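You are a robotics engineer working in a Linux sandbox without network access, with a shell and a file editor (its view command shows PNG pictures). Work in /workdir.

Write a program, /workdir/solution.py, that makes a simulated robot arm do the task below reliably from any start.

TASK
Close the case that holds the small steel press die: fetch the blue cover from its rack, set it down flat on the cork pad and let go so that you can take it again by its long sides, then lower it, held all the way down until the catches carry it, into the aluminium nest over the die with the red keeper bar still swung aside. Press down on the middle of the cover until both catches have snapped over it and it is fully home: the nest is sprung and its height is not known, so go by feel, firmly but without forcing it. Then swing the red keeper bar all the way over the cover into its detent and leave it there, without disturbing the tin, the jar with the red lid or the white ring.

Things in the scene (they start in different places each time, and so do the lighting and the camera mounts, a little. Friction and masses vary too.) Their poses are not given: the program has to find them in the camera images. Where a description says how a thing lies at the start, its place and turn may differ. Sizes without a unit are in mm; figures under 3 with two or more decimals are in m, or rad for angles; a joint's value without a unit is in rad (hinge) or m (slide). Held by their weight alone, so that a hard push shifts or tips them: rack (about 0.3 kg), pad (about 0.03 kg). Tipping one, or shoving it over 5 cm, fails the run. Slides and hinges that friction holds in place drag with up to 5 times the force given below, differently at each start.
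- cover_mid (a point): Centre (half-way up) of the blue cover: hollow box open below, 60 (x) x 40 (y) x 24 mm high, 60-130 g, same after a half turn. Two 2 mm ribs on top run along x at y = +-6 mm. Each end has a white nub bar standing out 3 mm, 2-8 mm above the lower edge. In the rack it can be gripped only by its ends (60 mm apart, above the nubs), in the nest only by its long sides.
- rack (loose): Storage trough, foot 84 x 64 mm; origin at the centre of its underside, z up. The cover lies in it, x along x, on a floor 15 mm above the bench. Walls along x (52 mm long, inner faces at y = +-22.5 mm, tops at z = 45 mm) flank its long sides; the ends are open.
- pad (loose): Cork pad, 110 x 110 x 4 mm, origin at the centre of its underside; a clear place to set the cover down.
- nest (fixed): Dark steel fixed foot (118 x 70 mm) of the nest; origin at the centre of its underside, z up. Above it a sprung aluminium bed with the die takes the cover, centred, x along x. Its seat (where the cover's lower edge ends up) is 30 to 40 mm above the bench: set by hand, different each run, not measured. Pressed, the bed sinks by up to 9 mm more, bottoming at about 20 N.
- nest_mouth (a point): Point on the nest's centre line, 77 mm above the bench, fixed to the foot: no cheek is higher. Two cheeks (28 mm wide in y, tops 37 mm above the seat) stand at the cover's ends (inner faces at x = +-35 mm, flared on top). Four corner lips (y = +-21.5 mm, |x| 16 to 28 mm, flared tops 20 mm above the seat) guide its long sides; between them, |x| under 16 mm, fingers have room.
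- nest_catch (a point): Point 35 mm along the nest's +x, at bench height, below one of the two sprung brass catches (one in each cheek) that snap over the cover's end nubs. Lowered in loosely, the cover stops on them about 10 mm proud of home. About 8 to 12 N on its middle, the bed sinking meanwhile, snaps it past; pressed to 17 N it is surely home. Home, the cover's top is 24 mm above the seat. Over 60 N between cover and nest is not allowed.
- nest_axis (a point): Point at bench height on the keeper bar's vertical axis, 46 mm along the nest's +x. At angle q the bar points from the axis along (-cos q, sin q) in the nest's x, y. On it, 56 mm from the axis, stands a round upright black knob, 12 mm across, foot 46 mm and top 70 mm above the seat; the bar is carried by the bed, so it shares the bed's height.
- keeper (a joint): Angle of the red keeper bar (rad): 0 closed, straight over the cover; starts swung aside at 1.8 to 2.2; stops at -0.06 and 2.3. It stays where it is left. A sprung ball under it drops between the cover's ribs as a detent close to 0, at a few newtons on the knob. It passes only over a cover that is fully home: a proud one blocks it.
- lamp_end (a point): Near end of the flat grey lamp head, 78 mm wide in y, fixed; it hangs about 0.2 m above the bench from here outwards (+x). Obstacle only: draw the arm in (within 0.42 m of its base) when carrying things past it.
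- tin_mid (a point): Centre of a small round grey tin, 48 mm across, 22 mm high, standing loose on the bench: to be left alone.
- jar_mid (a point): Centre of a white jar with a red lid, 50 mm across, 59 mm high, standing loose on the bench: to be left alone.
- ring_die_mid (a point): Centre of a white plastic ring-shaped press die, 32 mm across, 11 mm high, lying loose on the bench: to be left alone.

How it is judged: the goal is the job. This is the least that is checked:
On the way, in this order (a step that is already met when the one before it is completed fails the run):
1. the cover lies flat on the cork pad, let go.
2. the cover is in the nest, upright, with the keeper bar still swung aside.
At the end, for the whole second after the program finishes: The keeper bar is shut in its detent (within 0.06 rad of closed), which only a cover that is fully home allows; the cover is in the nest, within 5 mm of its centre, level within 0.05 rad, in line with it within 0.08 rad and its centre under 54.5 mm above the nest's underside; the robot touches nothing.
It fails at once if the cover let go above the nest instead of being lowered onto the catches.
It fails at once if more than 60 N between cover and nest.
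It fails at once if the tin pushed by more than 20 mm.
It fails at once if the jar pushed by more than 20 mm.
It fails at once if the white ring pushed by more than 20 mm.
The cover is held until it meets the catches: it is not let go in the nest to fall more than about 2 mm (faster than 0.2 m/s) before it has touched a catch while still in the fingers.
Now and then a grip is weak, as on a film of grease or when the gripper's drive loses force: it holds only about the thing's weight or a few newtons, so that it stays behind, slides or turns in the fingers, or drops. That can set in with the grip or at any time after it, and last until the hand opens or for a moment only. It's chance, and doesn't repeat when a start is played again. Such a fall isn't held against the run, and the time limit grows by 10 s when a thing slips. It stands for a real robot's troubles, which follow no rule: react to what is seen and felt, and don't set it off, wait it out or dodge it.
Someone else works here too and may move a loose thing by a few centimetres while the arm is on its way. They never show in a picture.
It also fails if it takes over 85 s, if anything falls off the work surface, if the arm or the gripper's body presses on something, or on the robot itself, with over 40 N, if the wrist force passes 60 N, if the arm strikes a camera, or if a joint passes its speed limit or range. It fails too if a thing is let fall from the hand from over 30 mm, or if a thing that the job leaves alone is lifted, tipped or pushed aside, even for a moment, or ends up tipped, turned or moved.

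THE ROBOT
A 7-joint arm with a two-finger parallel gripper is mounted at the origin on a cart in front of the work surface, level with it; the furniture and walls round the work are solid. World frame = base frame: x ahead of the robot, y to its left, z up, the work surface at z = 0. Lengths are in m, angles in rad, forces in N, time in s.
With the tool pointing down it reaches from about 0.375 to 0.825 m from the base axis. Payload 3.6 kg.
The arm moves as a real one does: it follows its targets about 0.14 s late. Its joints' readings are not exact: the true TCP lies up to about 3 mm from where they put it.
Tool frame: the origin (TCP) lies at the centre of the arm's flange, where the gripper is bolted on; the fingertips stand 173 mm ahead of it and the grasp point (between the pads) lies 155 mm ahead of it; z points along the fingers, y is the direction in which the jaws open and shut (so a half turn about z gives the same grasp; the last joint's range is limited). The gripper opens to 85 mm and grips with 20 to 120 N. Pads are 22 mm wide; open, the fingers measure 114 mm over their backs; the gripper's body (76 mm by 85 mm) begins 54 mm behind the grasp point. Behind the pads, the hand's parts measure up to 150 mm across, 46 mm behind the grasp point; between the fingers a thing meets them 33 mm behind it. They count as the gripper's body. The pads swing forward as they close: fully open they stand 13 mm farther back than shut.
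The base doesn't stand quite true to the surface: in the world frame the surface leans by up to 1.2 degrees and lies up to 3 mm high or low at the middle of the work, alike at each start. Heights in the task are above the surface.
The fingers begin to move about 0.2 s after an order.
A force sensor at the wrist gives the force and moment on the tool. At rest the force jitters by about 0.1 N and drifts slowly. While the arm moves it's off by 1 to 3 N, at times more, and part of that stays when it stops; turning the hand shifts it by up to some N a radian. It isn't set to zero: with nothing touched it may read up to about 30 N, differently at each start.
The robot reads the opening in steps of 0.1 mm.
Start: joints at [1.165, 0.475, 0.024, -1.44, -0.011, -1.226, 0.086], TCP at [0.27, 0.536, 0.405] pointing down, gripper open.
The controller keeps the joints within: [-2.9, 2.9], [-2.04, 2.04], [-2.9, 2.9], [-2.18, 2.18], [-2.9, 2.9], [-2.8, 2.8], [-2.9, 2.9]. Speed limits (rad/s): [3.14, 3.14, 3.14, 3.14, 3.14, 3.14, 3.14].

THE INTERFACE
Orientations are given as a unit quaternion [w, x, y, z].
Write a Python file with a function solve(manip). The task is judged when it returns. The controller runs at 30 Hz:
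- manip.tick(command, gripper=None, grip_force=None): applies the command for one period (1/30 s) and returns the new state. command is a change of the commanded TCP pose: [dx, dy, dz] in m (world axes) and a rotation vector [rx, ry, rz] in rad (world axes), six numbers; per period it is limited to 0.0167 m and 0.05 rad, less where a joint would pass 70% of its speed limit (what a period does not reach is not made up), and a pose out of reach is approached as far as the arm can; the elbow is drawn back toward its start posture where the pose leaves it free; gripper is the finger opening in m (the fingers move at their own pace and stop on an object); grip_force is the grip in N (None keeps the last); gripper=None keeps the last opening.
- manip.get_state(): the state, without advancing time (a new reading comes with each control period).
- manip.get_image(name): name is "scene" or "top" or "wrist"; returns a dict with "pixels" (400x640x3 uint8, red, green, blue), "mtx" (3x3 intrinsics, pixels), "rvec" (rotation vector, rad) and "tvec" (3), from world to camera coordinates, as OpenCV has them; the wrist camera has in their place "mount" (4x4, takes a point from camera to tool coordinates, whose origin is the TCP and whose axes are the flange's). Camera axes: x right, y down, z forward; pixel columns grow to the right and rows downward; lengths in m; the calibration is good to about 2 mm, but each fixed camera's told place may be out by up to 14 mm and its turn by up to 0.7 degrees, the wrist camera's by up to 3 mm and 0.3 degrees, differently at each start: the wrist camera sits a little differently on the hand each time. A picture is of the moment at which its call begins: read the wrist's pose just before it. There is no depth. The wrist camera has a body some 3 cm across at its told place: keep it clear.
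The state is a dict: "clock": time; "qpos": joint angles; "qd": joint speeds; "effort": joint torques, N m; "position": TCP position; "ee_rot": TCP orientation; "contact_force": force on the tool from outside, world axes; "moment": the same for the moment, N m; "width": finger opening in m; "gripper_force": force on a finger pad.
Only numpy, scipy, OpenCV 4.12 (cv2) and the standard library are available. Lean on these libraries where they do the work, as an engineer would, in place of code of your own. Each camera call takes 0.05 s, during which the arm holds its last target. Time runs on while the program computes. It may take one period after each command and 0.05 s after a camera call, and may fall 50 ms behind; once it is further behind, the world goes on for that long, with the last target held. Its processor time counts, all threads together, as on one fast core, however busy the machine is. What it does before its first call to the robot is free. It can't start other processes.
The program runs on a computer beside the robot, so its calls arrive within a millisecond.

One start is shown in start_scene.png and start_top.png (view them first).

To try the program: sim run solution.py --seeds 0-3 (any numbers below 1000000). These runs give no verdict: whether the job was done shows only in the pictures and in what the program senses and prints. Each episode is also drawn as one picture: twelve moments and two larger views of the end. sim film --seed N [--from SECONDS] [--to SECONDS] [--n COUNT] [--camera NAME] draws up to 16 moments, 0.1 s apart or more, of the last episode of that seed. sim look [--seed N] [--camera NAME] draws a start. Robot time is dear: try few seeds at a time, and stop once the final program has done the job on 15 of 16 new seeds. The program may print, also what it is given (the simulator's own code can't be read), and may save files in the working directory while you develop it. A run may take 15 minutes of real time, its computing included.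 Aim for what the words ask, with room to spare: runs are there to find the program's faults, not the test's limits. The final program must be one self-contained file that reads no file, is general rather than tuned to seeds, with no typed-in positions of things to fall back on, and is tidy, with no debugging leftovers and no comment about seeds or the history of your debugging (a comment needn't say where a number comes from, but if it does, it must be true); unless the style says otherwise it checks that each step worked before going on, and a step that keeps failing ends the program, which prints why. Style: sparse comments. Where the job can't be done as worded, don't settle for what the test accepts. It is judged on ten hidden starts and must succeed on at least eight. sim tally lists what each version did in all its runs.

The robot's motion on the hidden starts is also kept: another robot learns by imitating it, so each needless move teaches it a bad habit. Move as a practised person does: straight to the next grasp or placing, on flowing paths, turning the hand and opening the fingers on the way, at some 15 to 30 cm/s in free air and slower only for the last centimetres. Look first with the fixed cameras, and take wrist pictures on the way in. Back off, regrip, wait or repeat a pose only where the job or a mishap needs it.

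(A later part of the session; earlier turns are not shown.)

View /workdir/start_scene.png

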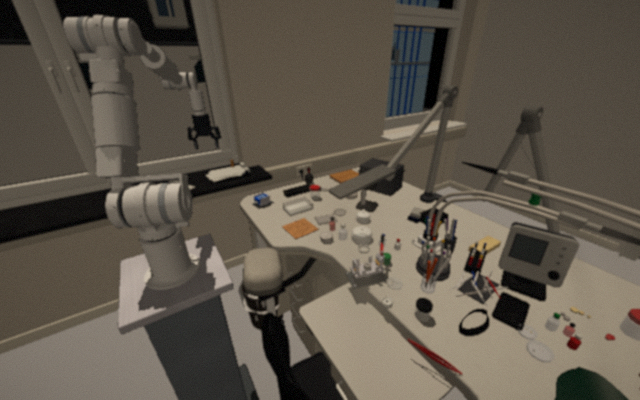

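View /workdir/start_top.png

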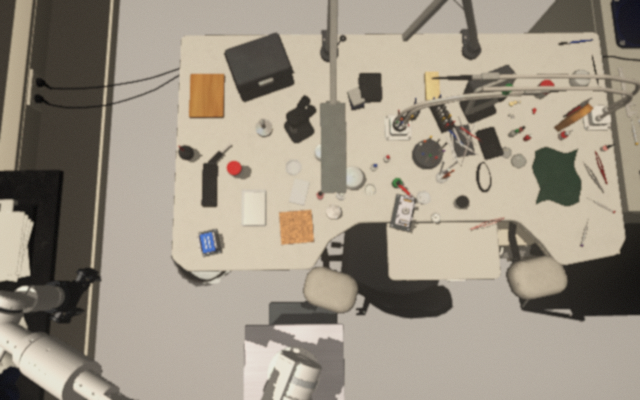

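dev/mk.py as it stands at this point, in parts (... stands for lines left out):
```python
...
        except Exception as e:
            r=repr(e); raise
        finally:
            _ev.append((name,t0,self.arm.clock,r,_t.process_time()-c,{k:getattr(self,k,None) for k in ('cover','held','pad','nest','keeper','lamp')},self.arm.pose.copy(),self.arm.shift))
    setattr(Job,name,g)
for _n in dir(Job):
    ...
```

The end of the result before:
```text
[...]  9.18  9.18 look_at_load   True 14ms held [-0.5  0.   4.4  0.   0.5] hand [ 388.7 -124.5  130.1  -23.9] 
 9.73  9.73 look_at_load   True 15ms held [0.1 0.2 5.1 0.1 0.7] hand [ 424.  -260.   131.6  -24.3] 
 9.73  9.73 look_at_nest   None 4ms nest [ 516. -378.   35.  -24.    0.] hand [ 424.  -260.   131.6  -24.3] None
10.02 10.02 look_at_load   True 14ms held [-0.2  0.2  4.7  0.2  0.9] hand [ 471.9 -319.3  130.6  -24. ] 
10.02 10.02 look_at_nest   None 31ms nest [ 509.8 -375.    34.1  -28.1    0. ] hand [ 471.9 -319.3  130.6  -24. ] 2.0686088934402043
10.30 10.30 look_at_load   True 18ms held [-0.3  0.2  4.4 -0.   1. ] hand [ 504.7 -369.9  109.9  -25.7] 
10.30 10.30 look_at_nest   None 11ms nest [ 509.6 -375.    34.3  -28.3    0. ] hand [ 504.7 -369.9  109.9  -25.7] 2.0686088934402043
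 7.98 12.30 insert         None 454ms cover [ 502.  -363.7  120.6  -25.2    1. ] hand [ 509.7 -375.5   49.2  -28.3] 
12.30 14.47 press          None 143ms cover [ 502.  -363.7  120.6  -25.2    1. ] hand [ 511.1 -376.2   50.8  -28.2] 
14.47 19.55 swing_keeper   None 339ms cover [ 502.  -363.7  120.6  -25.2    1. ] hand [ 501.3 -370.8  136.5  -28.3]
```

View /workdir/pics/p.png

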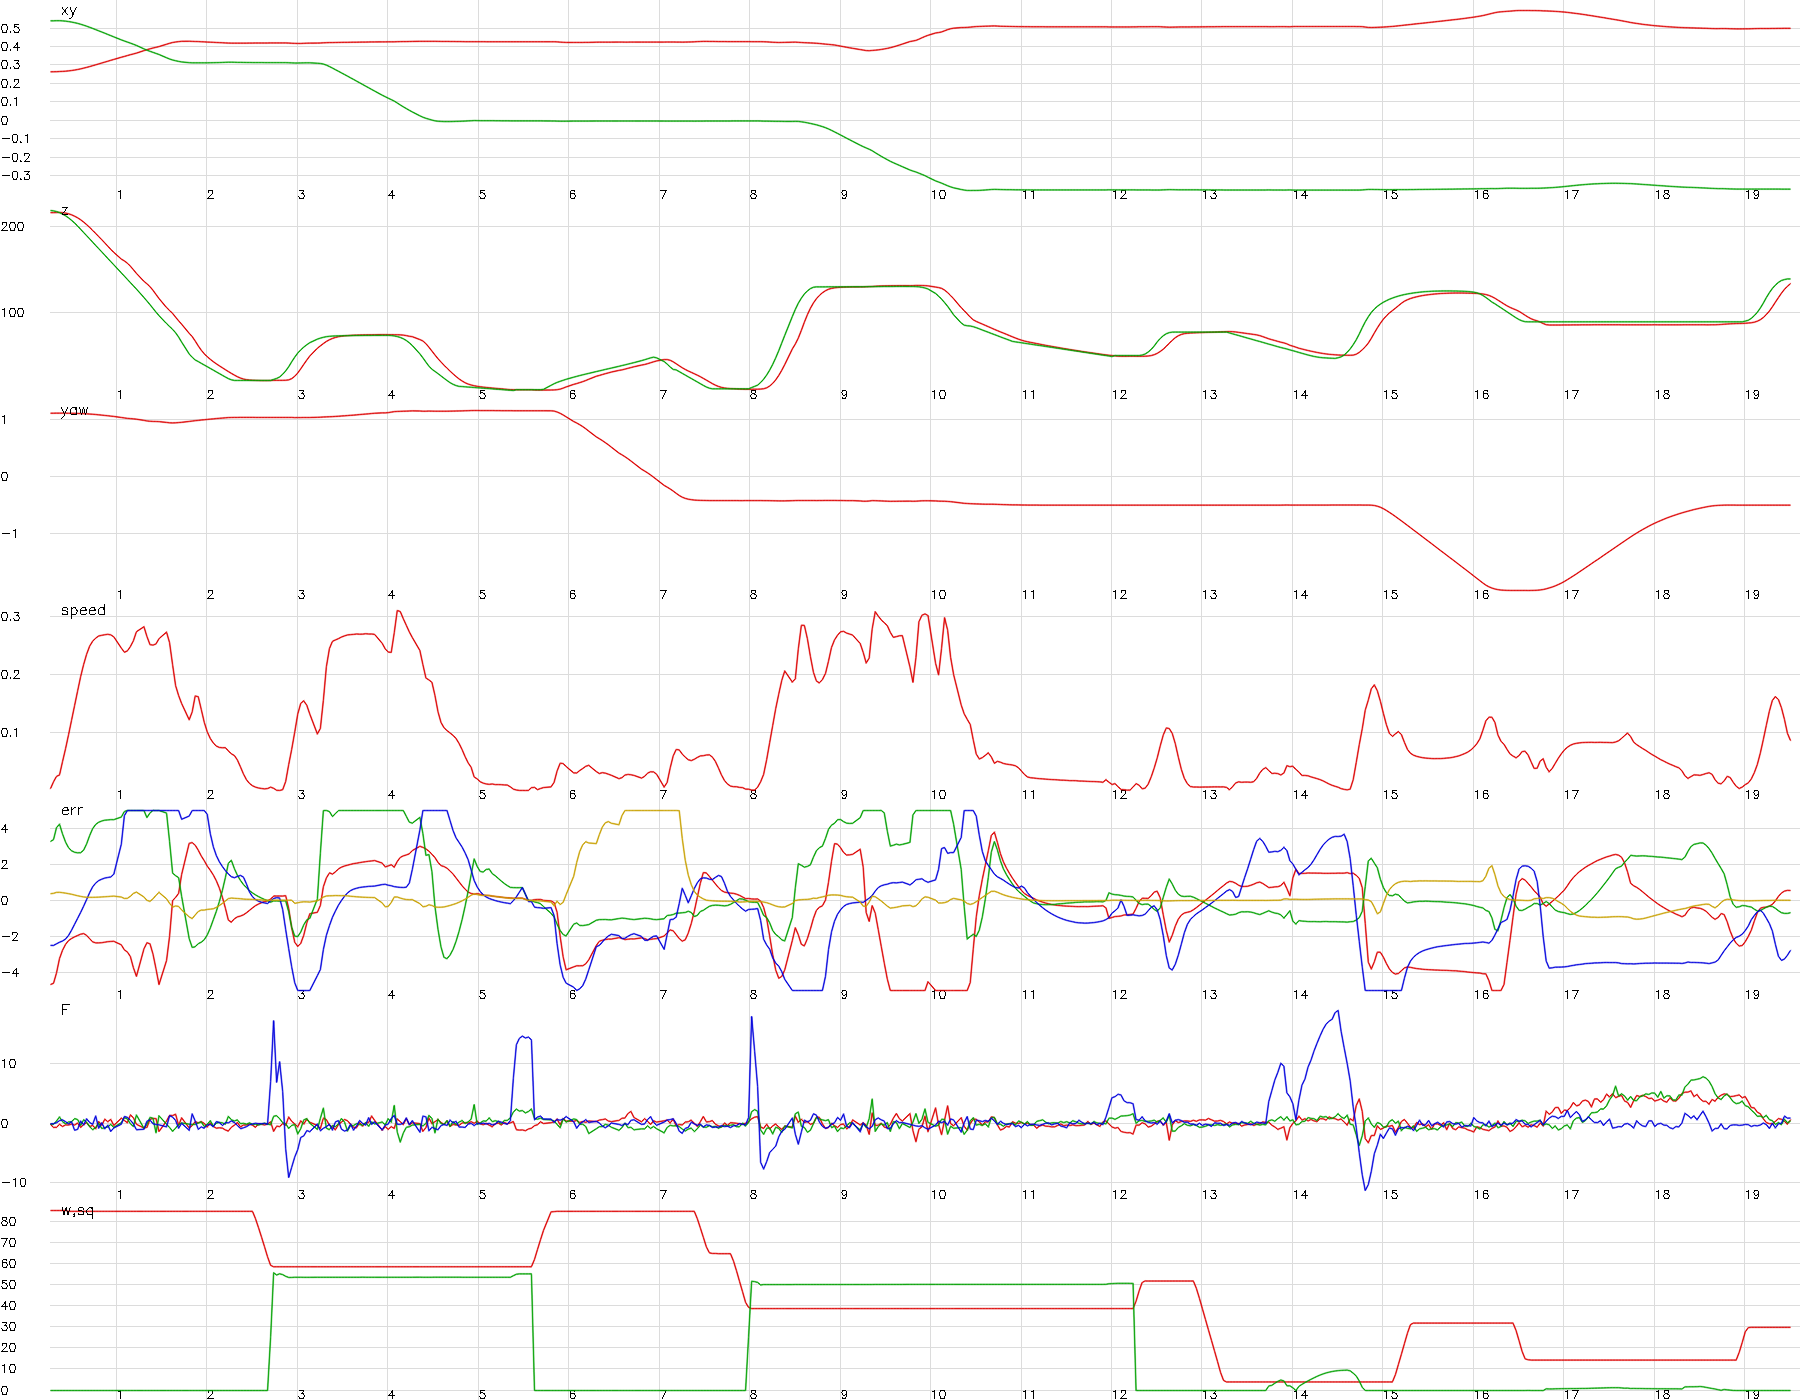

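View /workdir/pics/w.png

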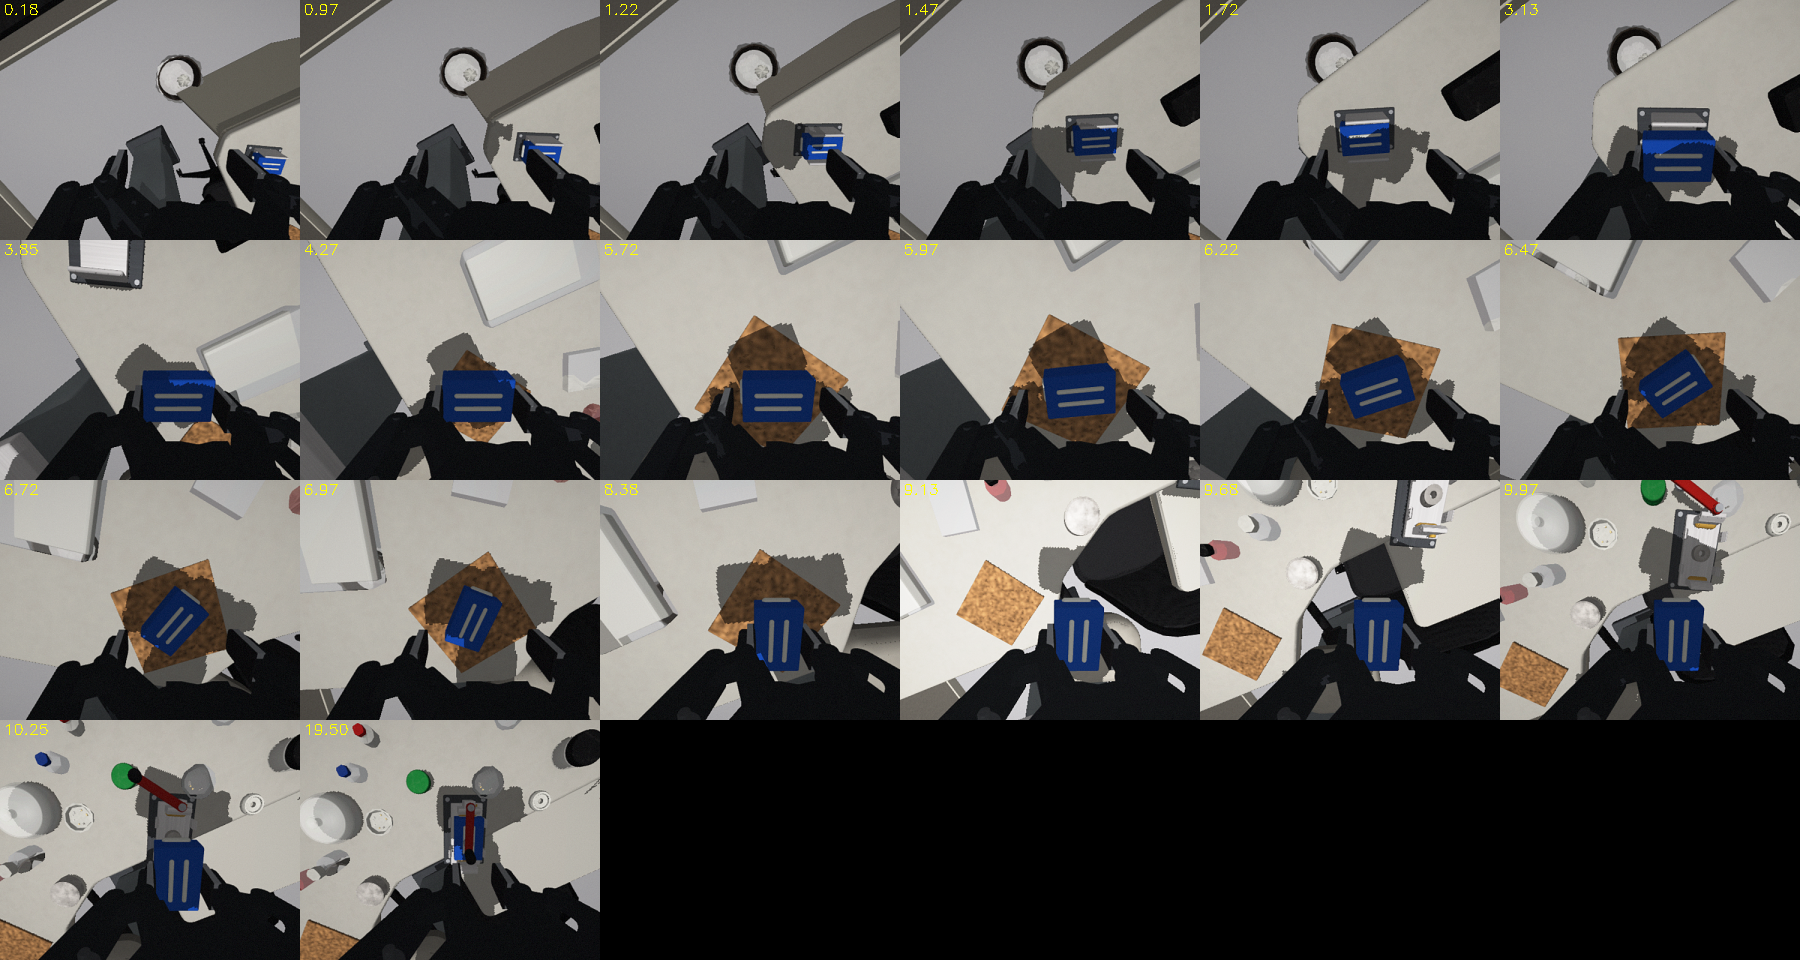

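```bash
cd /workdir; python3 - <<'E'
s=open('solution.py').read()
a=s.index('def find_pad(');b=s.index('def find_catches')
s=s[:a]+'''def find_pad(view, centre, half):
    """The square of cork; the dark hand and the blue cover may hide much of it."""
    plan = view.plan(centre, half, PAD_TOP, 0.004)
    warm, light = -blueness(plan.rgb), plan.rgb.max(-1)
    plain = (warm > -0.15) & (light > 0.35 * np.percentile(light, 95))
    if not plain.any():
        return None
    cork = (warm > np.median(warm[plain]) + 0.13) & (redness(plan.rgb) < 0.35)
    vote = np.where(cork, 1, np.where(plain, -1, 0)).astype(np.float32)
    away = np.linalg.norm(plan.xy - centre, axis=-1) / np.max(half)
    shape = framed(PAD_HALF, PAD_HALF, 0.015)
    xy, yaw, score = plan.best(lambda a: plan.contrast(vote, shape, 0.1, a) - 0.15 * away,
                               np.radians(np.arange(0, 90, 10)))
    return flat(*xy, PAD_TOP, yaw) if score > 0.5 else None


'''+s[b:]
a=s.index('# ---------------------------------------------------------------- motion')
s=s[:a]+'''# ---------------------------------------------------------------- motion

def tip_setback(opening):
    """How far the fingertips stand behind their shut place."""
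    return 0.0569 - np.sqrt(0.05715 ** 2 - (opening / 2 - 0.0049) ** 2)


def resample(at, along, rows):
    return np.stack([np.interp(at, along, column) for column in rows.T], axis=-1)


def rounded(corners, cuts):
    """Evenly spaced points along a polyline; each corner is cut from so far before to so far after it."""
    points = [corners[0]]
    u = np.linspace(0, 1, 40)[:, None]
    for i, (before, after) in enumerate(cuts, 1):
        corner, onward = corners[i], corners[i + 1] - corners[i]
        enter = corner + capped(points[-1] - corner, before)
        leave = corner + capped(onward if i == len(cuts) else onward / 2, after)
        points.extend((1 - u) ** 2 * enter + 2 * u * (1 - u) * corner + u ** 2 * leave)
    points = np.array([*points, corners[-1]])
    length = np.r_[0, np.cumsum(np.linalg.norm(np.diff(points, axis=0), axis=1))]
    return resample(np.linspace(0, length[-1], 120), length, points)


def schedule(path, end_speed):
    """Times for the path's poses, within the limits on speed, acceleration and turning."""
    steps = np.diff(path, axis=0)
    ds = np.linalg.norm(steps * (1, 1, 1, 0.1), axis=1) + 1e-9
    bend = np.linalg.norm(np.gradient(steps[:, :3] / ds[:, None], axis=0), axis=1) / ds
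    limit = np.minimum(TURN_RATE * ds / (abs(steps[:, 3]) + 1e-9), np.sqrt(1.3 * ACCEL / (bend + 1e-9)))
    speed = np.r_[0, np.minimum(limit[1:], SPEED), end_speed]
    for i in range(len(ds)):
        speed[i + 1] = min(speed[i + 1], np.sqrt(speed[i] ** 2 + 2 * ACCEL * ds[i]))
    for i in reversed(range(len(ds))):
        speed[i] = min(speed[i], np.sqrt(speed[i + 1] ** 2 + 2 * ACCEL * ds[i]))
    return np.r_[0, np.cumsum(2 * ds / (speed[1:] + speed[:-1]))]


class Arm:
    """The robot, commanded by hand poses in the bench frame."""

    def __init__(self, manip):
        self.manip = manip
        self.sent = START_TARGET
        self.goal = self.pose_of(np.linalg.inv(BENCH) @ self.sent, 0.0)
        self.velocity = np.zeros(4)
        self.opening, self.grip_force = OPEN, GRIP_FORCE
        self.camera_shift = camera_shift(manip.get_image("wrist"))
        self.read(manip.get_state())
        self.zero, self.looked = self.raw_force, self.clock

    @staticmethod
    def pose_of(flange, yaw):
        hand = flange @ np.linalg.inv(FLANGE)
        return np.r_[hand[:3, 3], nearest(yaw_of(hand), yaw)]

    def read(self, state):
        turn = Rotation.from_quat(state["ee_rot"], scalar_first=True).as_rotvec()
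        self.flange = np.linalg.inv(BENCH) @ frame(state["position"], turn)
        self.hand = self.flange @ np.linalg.inv(FLANGE)
        self.pose = self.pose_of(self.flange, self.goal[3])
        self.raw_force = BENCH[:3, :3].T @ state["contact_force"]
        self.clock, self.width, self.squeeze = state["clock"], state["width"], state["gripper_force"]

    @property
    def force(self):
        return self.raw_force - self.zero

    def rezero(self):
        """Follow the force sensor's drift, but hardly a real contact."""
        self.zero = self.zero + 0.2 * np.clip(self.force, -1.5, 1.5)

    def step(self, goal=None):
        if goal is not None:
            self.goal = np.array(goal, float)
        target = BENCH @ flat(*self.goal) @ FLANGE
        sent = Rotation.from_matrix(self.sent[:3, :3])
        move = capped(target[:3, 3] - self.sent[:3, 3], 0.015)
        turn = capped((Rotation.from_matrix(target[:3, :3]) * sent.inv()).as_rotvec(), 0.047)
        self.sent = frame(self.sent[:3, 3] + move, (Rotation.from_rotvec(turn) * sent).as_rotvec())
        self.read(self.manip.tick(np.r_[move, turn], self.opening, self.grip_force))

    def glide(self, velocity):
        """One period at a velocity, reached within the acceleration limit."""
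        change = velocity - self.velocity
        self.velocity = self.velocity + np.r_[capped(change[:3], 1.5 * ACCEL * DT), capped(change[3:], 8 * DT)]
        self.step(self.goal + self.velocity * DT)

    def pull(self, goal):
        """The level velocity that brings the hand over a goal."""
        error = goal - self.goal
        return np.r_[capped(6 * error[:2], 0.15), 0, capped(6 * error[3:], TURN_RATE)]

    def halt(self):
        """Give up the part of the command that the arm has not yet followed."""
        self.velocity = np.zeros(4)
        self.step(self.pose)

    def brake(self):
        while np.linalg.norm(self.velocity) > 1e-6:
            self.glide(np.zeros(4))

    def wait(self, limit, done=lambda: False):
        self.velocity = np.zeros(4)
        end = self.clock + limit
        while not done() and self.clock < end:
            self.step()
        return done()

    def follow(self, path, end_speed=0.0, goal=None, watch=None):
        """Run along a path; its end is drawn along with `goal()`, and `watch()` runs each period."""
        times = schedule(path, end_speed)
        shift, rate, pace = np.zeros(4), np.zeros(4), 1.0
        t, last = 0.0, self.clock - DT
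        while t < times[-1]:
            dt, last = min(self.clock - last, 0.1), self.clock
            if goal:
                owed = goal() - path[-1] - shift
                rate += (64 * owed - 16 * rate) * DT
                shift += rate * DT
                left = np.linalg.norm(resample(t, times, path)[:3] - path[-1, :3])
                pace += 0.3 * (np.clip((0.15 * left + 0.003) / (np.linalg.norm(owed[:2]) + 1e-6), 0.2, 1) - pace)
            t += pace * dt
            before = self.goal
            self.step(resample(t, times, path) + shift)
            self.velocity = (self.goal - before) / dt
            self.rezero()
            if self.force @ self.velocity[:3] < -15 * np.linalg.norm(self.velocity[:3]) - 0.05:
                self.halt()
                raise Mishap("the hand met something on its way")
            if watch:
                watch()

    def descend(self, goal, speed, slack, watch=None):
        """Down to `goal()`, holding back while the hand is more than `slack` off to the side."""
        end = self.clock + 5
        while (drop := self.goal[2] - goal()[2]) > 0.0003:
            error = goal() - self.goal
            off = np.linalg.norm(error[:2]) + 0.03 * abs(error[3])
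            down = min(speed, np.sqrt(ACCEL * drop), drop / DT) * np.clip(2 - off / slack, 0, 1)
            self.glide(self.pull(goal()) - (0, 0, down, 0))
            self.rezero()
            if self.force[2] > 6 or self.clock > end:
                self.halt()
                raise Mishap("the hand could not get down")
            if watch:
                watch()

    def rise(self, z, watch=None):
        if z > self.goal[2]:
            self.follow(np.linspace(self.goal, np.r_[self.goal[:2], z, self.goal[3]], 40), watch=watch)

    def wrist_view(self):
        self.read(self.manip.get_state())
        image = self.manip.get_image("wrist")
        view = View(image, self.flange @ frame(self.camera_shift) @ image["mount"], self.hand)
        self.read(self.manip.get_state())
        self.looked = self.clock
        return view

    def top_view(self):
        image = self.manip.get_image("top")
        return View(image, np.linalg.inv(frame(image["tvec"], image["rvec"]) @ BENCH))


# ---------------------------------------------------------------- the job

def need(value, why):
    if value is None:
        raise Failure(why)
    return value


class Job:
    def __init__(self, manip):
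        self.arm = Arm(manip)
        top = self.arm.top_view()
        self.cover = need(spot_cover(top, RACK_FLOOR), "the cover is not in sight")
        self.pad = need(find_pad(top, *WORK_AREA), "the pad is not in sight")
        self.nest = need(spot_nest(top), "the nest is not in sight")
        self.lamp = need(spot_lamp(top), "the lamp is not in sight")
        self.arm.read(manip.get_state())
        self.rack = self.cover      # where the cover's centre lies when it is in the rack
        self.resting = True         # the cover's height and level are known from what it lies on
        self.cover_seen = -np.inf
        self.grip = ENDS
        self.held = None            # the cover's pose in the hand
        self.gripped = None         # the same as it was taken
        self.nest_sights = []
        self.keeper = None
        self.staged = self.nested = self.home = self.shut = False

    def run(self):
        mishaps = Counter()
        while not self.shut:
            step = self.next_step()
            try:
                step()
            except Mishap as why:
                print(f"{step.__name__}: {why}")
                mishaps[step.__name__] += 1
                if mishaps[step.__name__] == TRIES:
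                    raise Failure(f"{step.__name__} went wrong {TRIES} times") from why
                self.recover()

    def next_step(self):
        if self.nested:
            return self.swing_keeper if self.home else self.press
        if self.held is None:
            return self.pick
        return self.insert if self.staged and self.grip == SIDES and self.sits_well() else self.set_on_pad

    # ---- where things are

    def offset_from(self, T):
        return apply(np.linalg.inv(T), self.cover[:3, 3])

    def in_rack(self):
        x, y, z = abs(self.offset_from(self.rack))
        return x < 0.04 and y < 0.012 and z < 0.008

    def on_pad(self):
        x, y, z = self.offset_from(self.pad)
        return max(abs(x), abs(y)) < PAD_HALF - 0.025 and abs(z - COVER[2]) < 0.005 and tilt_of(self.cover) < 0.08

    def in_nest(self):
        x, y, z = self.offset_from(self.nest)
        return bool(self.nest_sights) and np.hypot(x, y) < 0.005 and z < COVER[2] + PROUD + 0.0035

    def sits_well(self):
        x, _, z = self.held[:3, 3]
        return tilt_of(self.held) < 0.1 and abs(x) < 0.005 and z > self.gripped[2, 3] - 0.006

    def hang(self):
        """How far the held cover reaches below the hand."""
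        return abs(self.held[2, :3]) @ COVER - self.held[2, 3]

    def holding(self, centre, yaw):
        """The pose in which the hand, turned to `yaw`, holds the cover's centre at a point."""
        return np.r_[centre - apply(flat(0, 0, 0, yaw), self.held[:3, 3]), yaw]

    def distance(self, T):
        return np.linalg.norm(self.arm.pose[:2] - T[:2, 3])

    # ---- routes

    def awkwardness(self, poses):
        """What speaks against these poses (the lamp, the last joint's range), in radians of turning."""
        yaw = poses[:, 3]
        camera = poses[:, :2] + 0.075 * np.column_stack([np.cos(yaw + 0.28), np.sin(yaw + 0.28)])
        beside = np.maximum([self.lamp[0] - camera[:, 0], abs(camera[:, 1] - self.lamp[1]) - LAMP_HALF], 0)
        twist = abs(yaw - np.arctan2(poses[:, 1], poses[:, 0])).max()
        return 150 * max(0.06 - np.hypot(*beside).min(), 0) + 100 * max(twist - 2.6, 0)

    def route(self, end, leave, enter, hang=0.0):
        """Straight up to the height `leave`, across and round the lamp, straight down from `enter` to `end`."""
        start = self.arm.goal
        track = [start[:2], end[:2]]
        if (start[1] - self.lamp[1]) * (end[1] - self.lamp[1]) < 0:
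            across = self.lamp[1] + np.sign(end[1] - start[1]) * np.array([-1, 1]) * (LAMP_HALF + 0.01)
            track[1:1] = [(np.sqrt(DRAWN_IN ** 2 - y ** 2), y) for y in across
                          if min(start[1], end[1]) + 0.03 < y < max(start[1], end[1]) - 0.03]
        bends = [(0.08, 0.08)] * (len(track) - 2)
        height = max(leave, enter) + 0.012
        if np.linalg.norm(end[:2] - start[:2]) > 0.04:
            height = max(height, RACK_TOP + 0.02 + hang)
            ground = rounded(np.array(track), bends)
            if np.linalg.norm(ground - apply(self.nest, (0.02, 0.02, 0))[:2], axis=1).min() < 0.14:
                height = max(height, self.nest[2, 3] + KNOB_TOP + 0.016 + hang)
        corners = [np.r_[xy, height] for xy in track]
        cuts = [(height - leave, 0.07), *bends, (0.09, height - enter)]
        if start[2] >= height:
            corners, cuts = corners[1:], cuts[1:]
        points = rounded(np.array([start[:3], *corners, end[:3]]), cuts)
        free = np.flatnonzero(points[:, 2] >= min(leave, enter) - 1e-6)
        turned = ease((np.arange(len(points)) - free[0]) / max(0.9 * (free[-1] - free[0]), 1))
        return np.column_stack([points, start[3] + (end[3] - start[3]) * turned])

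    def hop(self, end):
        """A turn on the spot, the fingertips rising clear as it begins."""
        u = np.linspace(0, 1, 80)[:, None]
        return self.arm.goal + (end - self.arm.goal) * np.hstack([u, u, 1 - np.maximum(1 - 3 * u, 0) ** 3, ease(u)])

    def handier(self, yaw, route_for, then=None):
        """Of the hand's turns that give the same grasp, the one best reached from here."""
        now = self.arm.goal[3]
        options = nearest(yaw, now, np.pi) + np.pi * np.array([-1, 0, 1])
        return min(options, key=lambda a: abs(a - now) + self.awkwardness(route_for(a))
                   + (0 if then is None else abs(a - then)))

    def nest_yaw(self):
        return nearest(yaw_of(self.nest), np.arctan2(self.nest[1, 3], self.nest[0, 3]), np.pi)

    def pad_yaw(self, route_for):
        """The hand's turn for setting down, with the regrip and the way to the nest in mind."""
        now, last = self.arm.goal[3], self.nest_yaw()
        regrip = np.pi / 2 * (self.grip == ENDS)

        def cost(yaw):
            turns = [np.linspace(np.r_[self.pad[:3, 3], yaw], np.r_[self.pad[:3, 3], yaw + a], 7)
                     for a in (-regrip, regrip)]
            onward = min(abs(turn[-1, 3] - last) + self.awkwardness(turn) for turn in turns)
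            return 0.8 * abs(yaw - now) + self.awkwardness(route_for(yaw)) + onward

        return min(last + np.outer((-1, 1), (regrip, regrip + 0.6)).ravel(), key=cost)

    # ---- looking

    def due(self, period):
        return self.arm.clock - self.arm.looked > period

    def look_at_cover(self, view, radius=0.12):
        found = find_cover(view, self.cover[:3, 3], radius, self.resting)
        if found is not None:
            self.cover, self.cover_seen = found, self.arm.clock
        return found is not None

    def look_at_load(self, view):
        """Update the cover's place in the hand."""
        expected = view.hand @ self.held
        found = track_cover(view, expected, (0.003, 0.003, 0.003, 0.05, 0.05, 0.02))
        if found is None:
            found = find_cover(view, expected[:3, 3], 0.06)
        if found is not None:
            found = found @ flat(0, 0, 0, np.pi * (found[:3, 0] @ expected[:3, 0] < 0))
            self.cover, self.held = found, np.linalg.inv(view.hand) @ found
            if self.held[2, 3] < self.gripped[2, 3] - 0.02:
                self.held = None
                raise Mishap("the cover stayed behind")

    def look_at_pad(self, view):
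        found = find_pad(view, self.pad[:2, 3], 0.14)
        if found is not None:
            self.pad = found

    def look_at_nest(self, view):
        known = bool(self.nest_sights)
        nest = self.nest if known else find_catches(view, self.nest)
        if nest is None:
            return
        for reach in (2.5,) if known else (5, 2):
            edges = nest_edges(view, nest, reach)
            if len(edges) < (20 if known else 36):
                return
            nest = fit(nest, np.vstack(self.nest_sights[-4:] + [edges]), (0.003, 0.003, 0.003, 1e-6, 1e-6, 0.05))
        self.nest_sights.append(edges)
        self.nest = nest
        if self.keeper is None:
            self.keeper = keeper_angle(view, nest)

    def feel_grip(self):
        arm = self.arm
        if arm.width < 2 * COVER[self.grip] - 0.006:
            self.held = None
            raise Mishap("the cover slipped out of the fingers")
        self.cover = arm.hand @ self.held

    # ---- steps

    def pick(self):
        arm = self.arm
        self.grip = SIDES if self.staged and not self.in_rack() else ENDS
        size, racked = 2 * COVER[self.grip], self.in_rack()
        offset = np.pi / 2 * (self.grip == ENDS)
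        low = (-0.0005 if self.grip == ENDS else -0.003) - tip_setback(size)  # by the ends, above the nubs
        gate = (0.018 if racked else 0.012) + COVER[0] * np.sin(tilt_of(self.cover))
        far = self.distance(self.cover) > 0.04

        def above(yaw, rise):
            return np.r_[self.cover[:3, 3] + (0, 0, rise), nearest(yaw_of(self.cover) + offset, yaw, np.pi)]

        def route_for(yaw):
            end = above(yaw, gate)
            return self.route(end, min(arm.goal[2], end[2]), end[2] + 0.04) if far else self.hop(end)

        def watch():
            if self.distance(self.cover) < 0.13 and self.due(0.18 if far else 0.55):
                self.look_at_cover(arm.wrist_view())

        arm.opening = OPEN
        yaw = self.handier(yaw_of(self.cover) + offset, route_for, self.nest_yaw() if self.grip == SIDES else None)
        arm.follow(route_for(yaw), 0.06 * far, lambda: above(yaw, gate), watch)
        if arm.clock - self.cover_seen > 0.3 and not self.look_at_cover(arm.wrist_view()):
            raise Mishap("the cover is not where it was")
        if racked:
            self.rack = self.cover
        arm.opening = size + 0.018
        arm.descend(lambda: above(yaw, low), 0.06, 0.003)
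        end = arm.clock + 1.0
        while arm.squeeze < 15 and arm.width > size - 0.006 and arm.clock < end:
            arm.opening = max(min(arm.opening - 0.002, size + 0.004), size - 0.015)
            arm.glide(arm.pull(above(yaw, low)))
        arm.opening = size - 0.015
        if not size - 0.006 < arm.width < size + 0.002:
            raise Mishap("the fingers did not shut on the cover")
        self.held = self.gripped = flat(0, 0, self.cover[2, 3] - arm.pose[2], -offset)

    def lift_height(self):
        """How high the hand must rise before the cover may move sideways."""
        top = 0.0
        if self.distance(self.rack) < 0.08:
            top = RACK_TOP
        if self.distance(self.nest) < 0.11:
            top = self.nest[2, 3] + CHEEK_TOP + 0.01
        return max(self.arm.goal[2] + 0.012, top + 0.006 + self.hang())

    def set_on_pad(self):
        arm = self.arm

        def above(yaw, rise):
            return np.r_[self.holding(self.pad[:3, 3], yaw)[:2], PAD_TOP + self.hang() + rise, yaw]

        def route_for(yaw):
            return self.route(above(yaw, 0.02), self.lift_height(), above(yaw, 0.03)[2], self.hang())

        def watch():
            self.feel_grip()
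            near = self.distance(self.pad) < 0.14
            if self.due(0.22 if near else 0.7):
                view = arm.wrist_view()
                self.look_at_load(view)
                if near:
                    self.look_at_pad(view)

        yaw = self.pad_yaw(route_for)
        arm.looked = arm.clock - 0.3
        arm.follow(route_for(yaw), 0.07, lambda: above(yaw, 0.02), watch)
        watch()
        arm.descend(lambda: above(yaw, 0.002), 0.07, 0.012, self.feel_grip)
        while arm.force[2] < 2 and arm.pose[2] > above(yaw, -0.004)[2]:
            arm.glide(np.array([0, 0, -0.008, 0]))
            self.feel_grip()
        arm.opening, self.held = OPEN, None
        arm.halt()
        self.cover, self.resting = flat(*self.cover[:2, 3], PAD_TOP + COVER[2], yaw_of(self.cover)), True
        arm.wait(1.0, lambda: arm.width > 2 * COVER[self.grip] + 0.002)
        view = arm.wrist_view()
        self.look_at_pad(view)
        if not (self.look_at_cover(view) and self.on_pad()):
            raise Mishap("the cover does not lie flat on the pad")
        self.staged = True

    def insert(self):
        arm = self.arm
        gate = CHEEK_TOP + 0.014

        def above(yaw, rise):
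            yaw = nearest(yaw_of(self.nest) - yaw_of(self.held), yaw, np.pi)
            return self.holding(apply(self.nest, (0, 0, COVER[2] + rise)), yaw)

        def route_for(yaw):
            end = above(yaw, gate)
            return self.route(end, self.lift_height(), end[2], self.hang())

        def watch():
            self.feel_grip()
            near = self.distance(self.nest) < 0.17
            if self.due((0.12 if len(self.nest_sights) < 2 else 0.25) if near else 0.7):
                view = arm.wrist_view()
                self.look_at_load(view)
                if near:
                    self.look_at_nest(view)
                if not self.sits_well():
                    raise Mishap("the cover has moved in the fingers")
                if not self.nest_sights and self.distance(self.nest) < 0.04:
                    raise Mishap("the nest's catches were not seen")

        yaw = self.handier(yaw_of(self.nest), route_for)
        arm.looked = arm.clock - 0.3
        arm.follow(route_for(yaw), 0.06, lambda: above(yaw, gate), watch)
        watch()
        arm.descend(lambda: above(yaw, 0.025), 0.05, 0.0015, self.feel_grip)
        nudge = np.zeros(4)
        while arm.force[2] < 3 and arm.pose[2] > above(yaw, PROUD - 0.007)[2]:
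            nudge[:2] += 0.0004 * DT * (arm.force[:2] - capped(arm.force[:2], 2.0))
            arm.glide(arm.pull(above(yaw, 0) + nudge) - (0, 0, 0.018, 0))
            self.feel_grip()
        arm.velocity = np.zeros(4)
        arm.step(np.r_[arm.goal[:2], arm.pose[2], arm.goal[3]])
        self.look_at_load(arm.wrist_view())
        if not self.in_nest():
            raise Mishap("the cover stuck above the catches")
        arm.opening, self.held, self.nested = 0.052, None, True
        arm.wait(1.0, lambda: arm.width > 2 * COVER[SIDES] + 0.001)

    def press(self):
        arm = self.arm
        ribs = self.nest[2, 3] + PROUD + 2 * COVER[2] + 0.002
        over = np.r_[self.nest[:2, 3], ribs + 0.007, nearest(yaw_of(self.nest), arm.goal[3], np.pi)]

        def watch():
            if arm.goal[2] > ribs:
                arm.opening = 0.004  # a fingertip on each rib

        arm.follow(np.linspace(arm.goal, over, 40), watch=watch)
        end = arm.clock + 1.0
        while arm.width > 0.03 and arm.clock < end:
            arm.step()
            arm.rezero()
        end = arm.clock + 4.0
        while arm.force[2] < self.press_force and arm.pose[2] > ribs - 0.028 and arm.clock < end:
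            speed = np.clip(0.003 * (self.press_force - arm.force[2]), 0.005, 0.03)
            arm.glide(arm.pull(over) - (0, 0, speed, 0))
        arm.velocity = np.zeros(4)
        # Unsnapped, only the bed's 9 mm would have given.
        if arm.force[2] < self.press_force or arm.pose[2] > ribs - PROUD - 0.005:
            self.press_force += 3
            raise Mishap("the cover did not snap home")
        self.home = True

    def swing_keeper(self):
        arm = self.arm
        if self.keeper is None:
            raise Mishap("the keeper bar was not seen")
        start, shut_yaw = self.keeper, self.nest_yaw()

        def knob(q, rise=0.0):
            """The knob between the fingertips; the hand turns most of the way with the bar."""
            at = apply(self.nest, (AXIS_X - KNOB_ARM * np.cos(q), KNOB_ARM * np.sin(q), KNOB_TOP - 0.013 + rise))
            return np.r_[at, shut_yaw - 0.72 * q]

        def watch():
            if arm.pose[2] > self.nest[2, 3] + CHEEK_TOP:
                arm.opening = 0.032

        gate = knob(start, 0.018)
        arm.follow(self.route(gate, self.nest[2, 3] + 0.05, gate[2]), 0.06, watch=watch)
        arm.opening = 0.0145  # a loose fit, so that the detent can draw the bar in
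        arm.descend(lambda: knob(start), 0.07, 0.003)
        q, rate, self.keeper = start, 0.0, None
        while q != 0:
            rate = min(rate + 4 * DT, 1.5, 0.4 + 1.6 * abs(q))
            q -= np.clip(q, -rate * DT, rate * DT)
            arm.step(knob(q))
            if np.linalg.norm(arm.force) > 28:
                arm.halt()
                self.home = False
                raise Mishap("the keeper bar is blocked")
        arm.wait(0.1)
        arm.opening = 0.03
        arm.wait(0.6, lambda: arm.width > 0.016)
        arm.rise(knob(0, 0.04)[2])
        self.keeper = keeper_angle(arm.wrist_view(), self.nest)
        if self.keeper is None or abs(self.keeper) > 0.045:
            raise Mishap("the keeper bar is not seen in its detent")
        self.shut = True

    # ---- after a mishap

    def recover(self):
        arm = self.arm
        arm.brake()
        if self.nested:
            arm.opening = max(arm.opening, 0.03)
            self.view_nest()
            self.keeper = keeper_angle(arm.wrist_view(), self.nest)
        elif self.held is None:
            self.search()
        else:
            self.look_at_load(arm.wrist_view())
            if self.distance(self.nest) < 0.1 and self.sits_well():
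                self.view_nest()
                self.nest_sights = self.nest_sights[-1:]
                self.look_at_nest(arm.wrist_view())

    def view_nest(self):
        """Up and back to where the wrist camera sees the whole nest past the hand."""
        arm = self.arm
        yaw = self.nest_yaw()
        end = np.r_[apply(flat(*self.nest[:3, 3], yaw), (-0.055, 0, KNOB_TOP + 0.03)), yaw]
        arm.follow(self.route(end, end[2] - 0.015, end[2]))
        arm.wait(0.2)

    def search(self):
        """Find the cover again, wherever it came to lie."""
        arm = self.arm
        arm.opening, self.resting = OPEN, False
        arm.wait(0.3)
        arm.rise(0.13 if self.distance(self.nest) < 0.15 else 0.1)
        self.cover = flat(*self.cover[:2, 3], COVER[2], 0)
        if not self.look_at_cover(arm.wrist_view(), 0.2):
            self.cover = need(spot_cover(arm.top_view(), 0.0), "the cover is lost")
        self.nested = self.staged and self.in_nest()
        self.staged = self.staged or self.on_pad()


def solve(manip):
    try:
        Job(manip).run()
        print("The case is closed.")
    except Failure as why:
        print("Stopped:", why)
'''
s=s.replace('''    def __init__(self, image, camera):''','''    def __init__(self, image, camera, hand=None):''').replace("self.K, self.camera, self.eye = image[\"mtx\"], camera, camera[:3, 3]","self.K, self.camera, self.eye, self.hand = image[\"mtx\"], camera, camera[:3, 3], hand")
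s=s.replace('''def spot_cover(top):
    plan = top.plan(*WORK_AREA, RACK_FLOOR + 2 * COVER[2], 0.004)''','''def spot_cover(top, floor):
    plan = top.plan(*WORK_AREA, floor + 2 * COVER[2], 0.004)''').replace("flat(*xy, RACK_FLOOR + COVER[2], yaw) if score > 0.12","flat(*xy, floor + COVER[2], yaw) if score > 0.12")
s=s.replace("GRIP_FORCE, PRESS_FORCE = 50.0, 18.5","OPEN, GRIP_FORCE, PRESS_FORCE = 0.085, 50.0, 18.5").replace("import cv2\n","from collections import Counter\n\nimport cv2\n")
s=s.replace("        self.keeper = None\n        self.staged","        self.keeper = None\n        self.press_force = PRESS_FORCE\n        self.staged")
open('solution.py','w').write(s)
E
sed -i 's/self.arm.shift/self.arm.camera_shift/' dev/mk.py
cat > dev/go.sh <<'E'
cd /workdir; python3 dev/mk.py $2; sim run dev/run.py --seeds $1 | tee out.txt; cat out.txt >> all_runs.txt
E
python3 - <<'E'
import sys;sys.path.insert(0,'.');sys.path.insert(0,'dev')
from show import *
D=load('19234257')
for k in range(7,14):
    print(D['ims'][k][1]['clock'],d(find_pad(view(D,k),np.array([.45,.02]),.14)))
E
bash dev/go.sh 1-4
```

```text
3.85 None
4.2667 [422.   0.   4.  30.   0.]
5.7167 [422.  -4.   4.  30.   0.]
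5.9667 [422.  -4.   4.  30.   0.]
6.2167 [422.  -4.   4.  30.   0.]
6.4667 [422.  -4.   4.  30.   0.]
6.7167 [422.  -4.   4.  30.   0.]
seed 1: ran (21.99 s, 0.23 s of it while the program computed)
  peaks (forces smoothed over 0.04 s; joint_speed as a share of its limit): {'wrist_N': 20.18, 'joint_speed': 0.4}
  printed:
    rec 19447353
    The case is closed.
seed 2: ran (29.84 s, 0.17 s of it while the program computed)
  peaks (forces smoothed over 0.04 s; joint_speed as a share of its limit): {'wrist_N': 19.6, 'joint_speed': 0.35}; upsets: ['pad was moved 19 mm at 2.2 s']
  printed:
    rec 19447484
    g: the nest's catches were not seen
    g: the keeper bar is not seen in its detent
    g: the keeper bar is not seen in its detent
    g: the keeper bar is not seen in its detent
    Stopped: g went wrong 4 times
seed 3: ran (22.26 s, 0.23 s of it while the program computed)
  peaks (forces smoothed over 0.04 s; joint_speed as a share of its limit): {'wrist_N': 19.68, 'joint_speed': 0.4}; upsets: ['pad was moved 25 mm at 1.1 s']
  printed:
    rec 19447845
    The case is closed.
seed 4: ran (22.53 s, 0.18 s of it while the program computed)
  peaks (forces smoothed over 0.04 s; joint_speed as a share of its limit): {'wrist_N': 20.01, 'joint_speed': 0.36}
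  printed:
    rec 19447528
    The case is closed.
seed 1 drawn, picture: /workdir/pics/film_14_1.png
seed 2 drawn, picture: /workdir/pics/film_14_2.png
seed 3 drawn, picture: /workdir/pics/film_14_3.png
seed 4 drawn, picture: /workdir/pics/film_14_4.png
4 run
```

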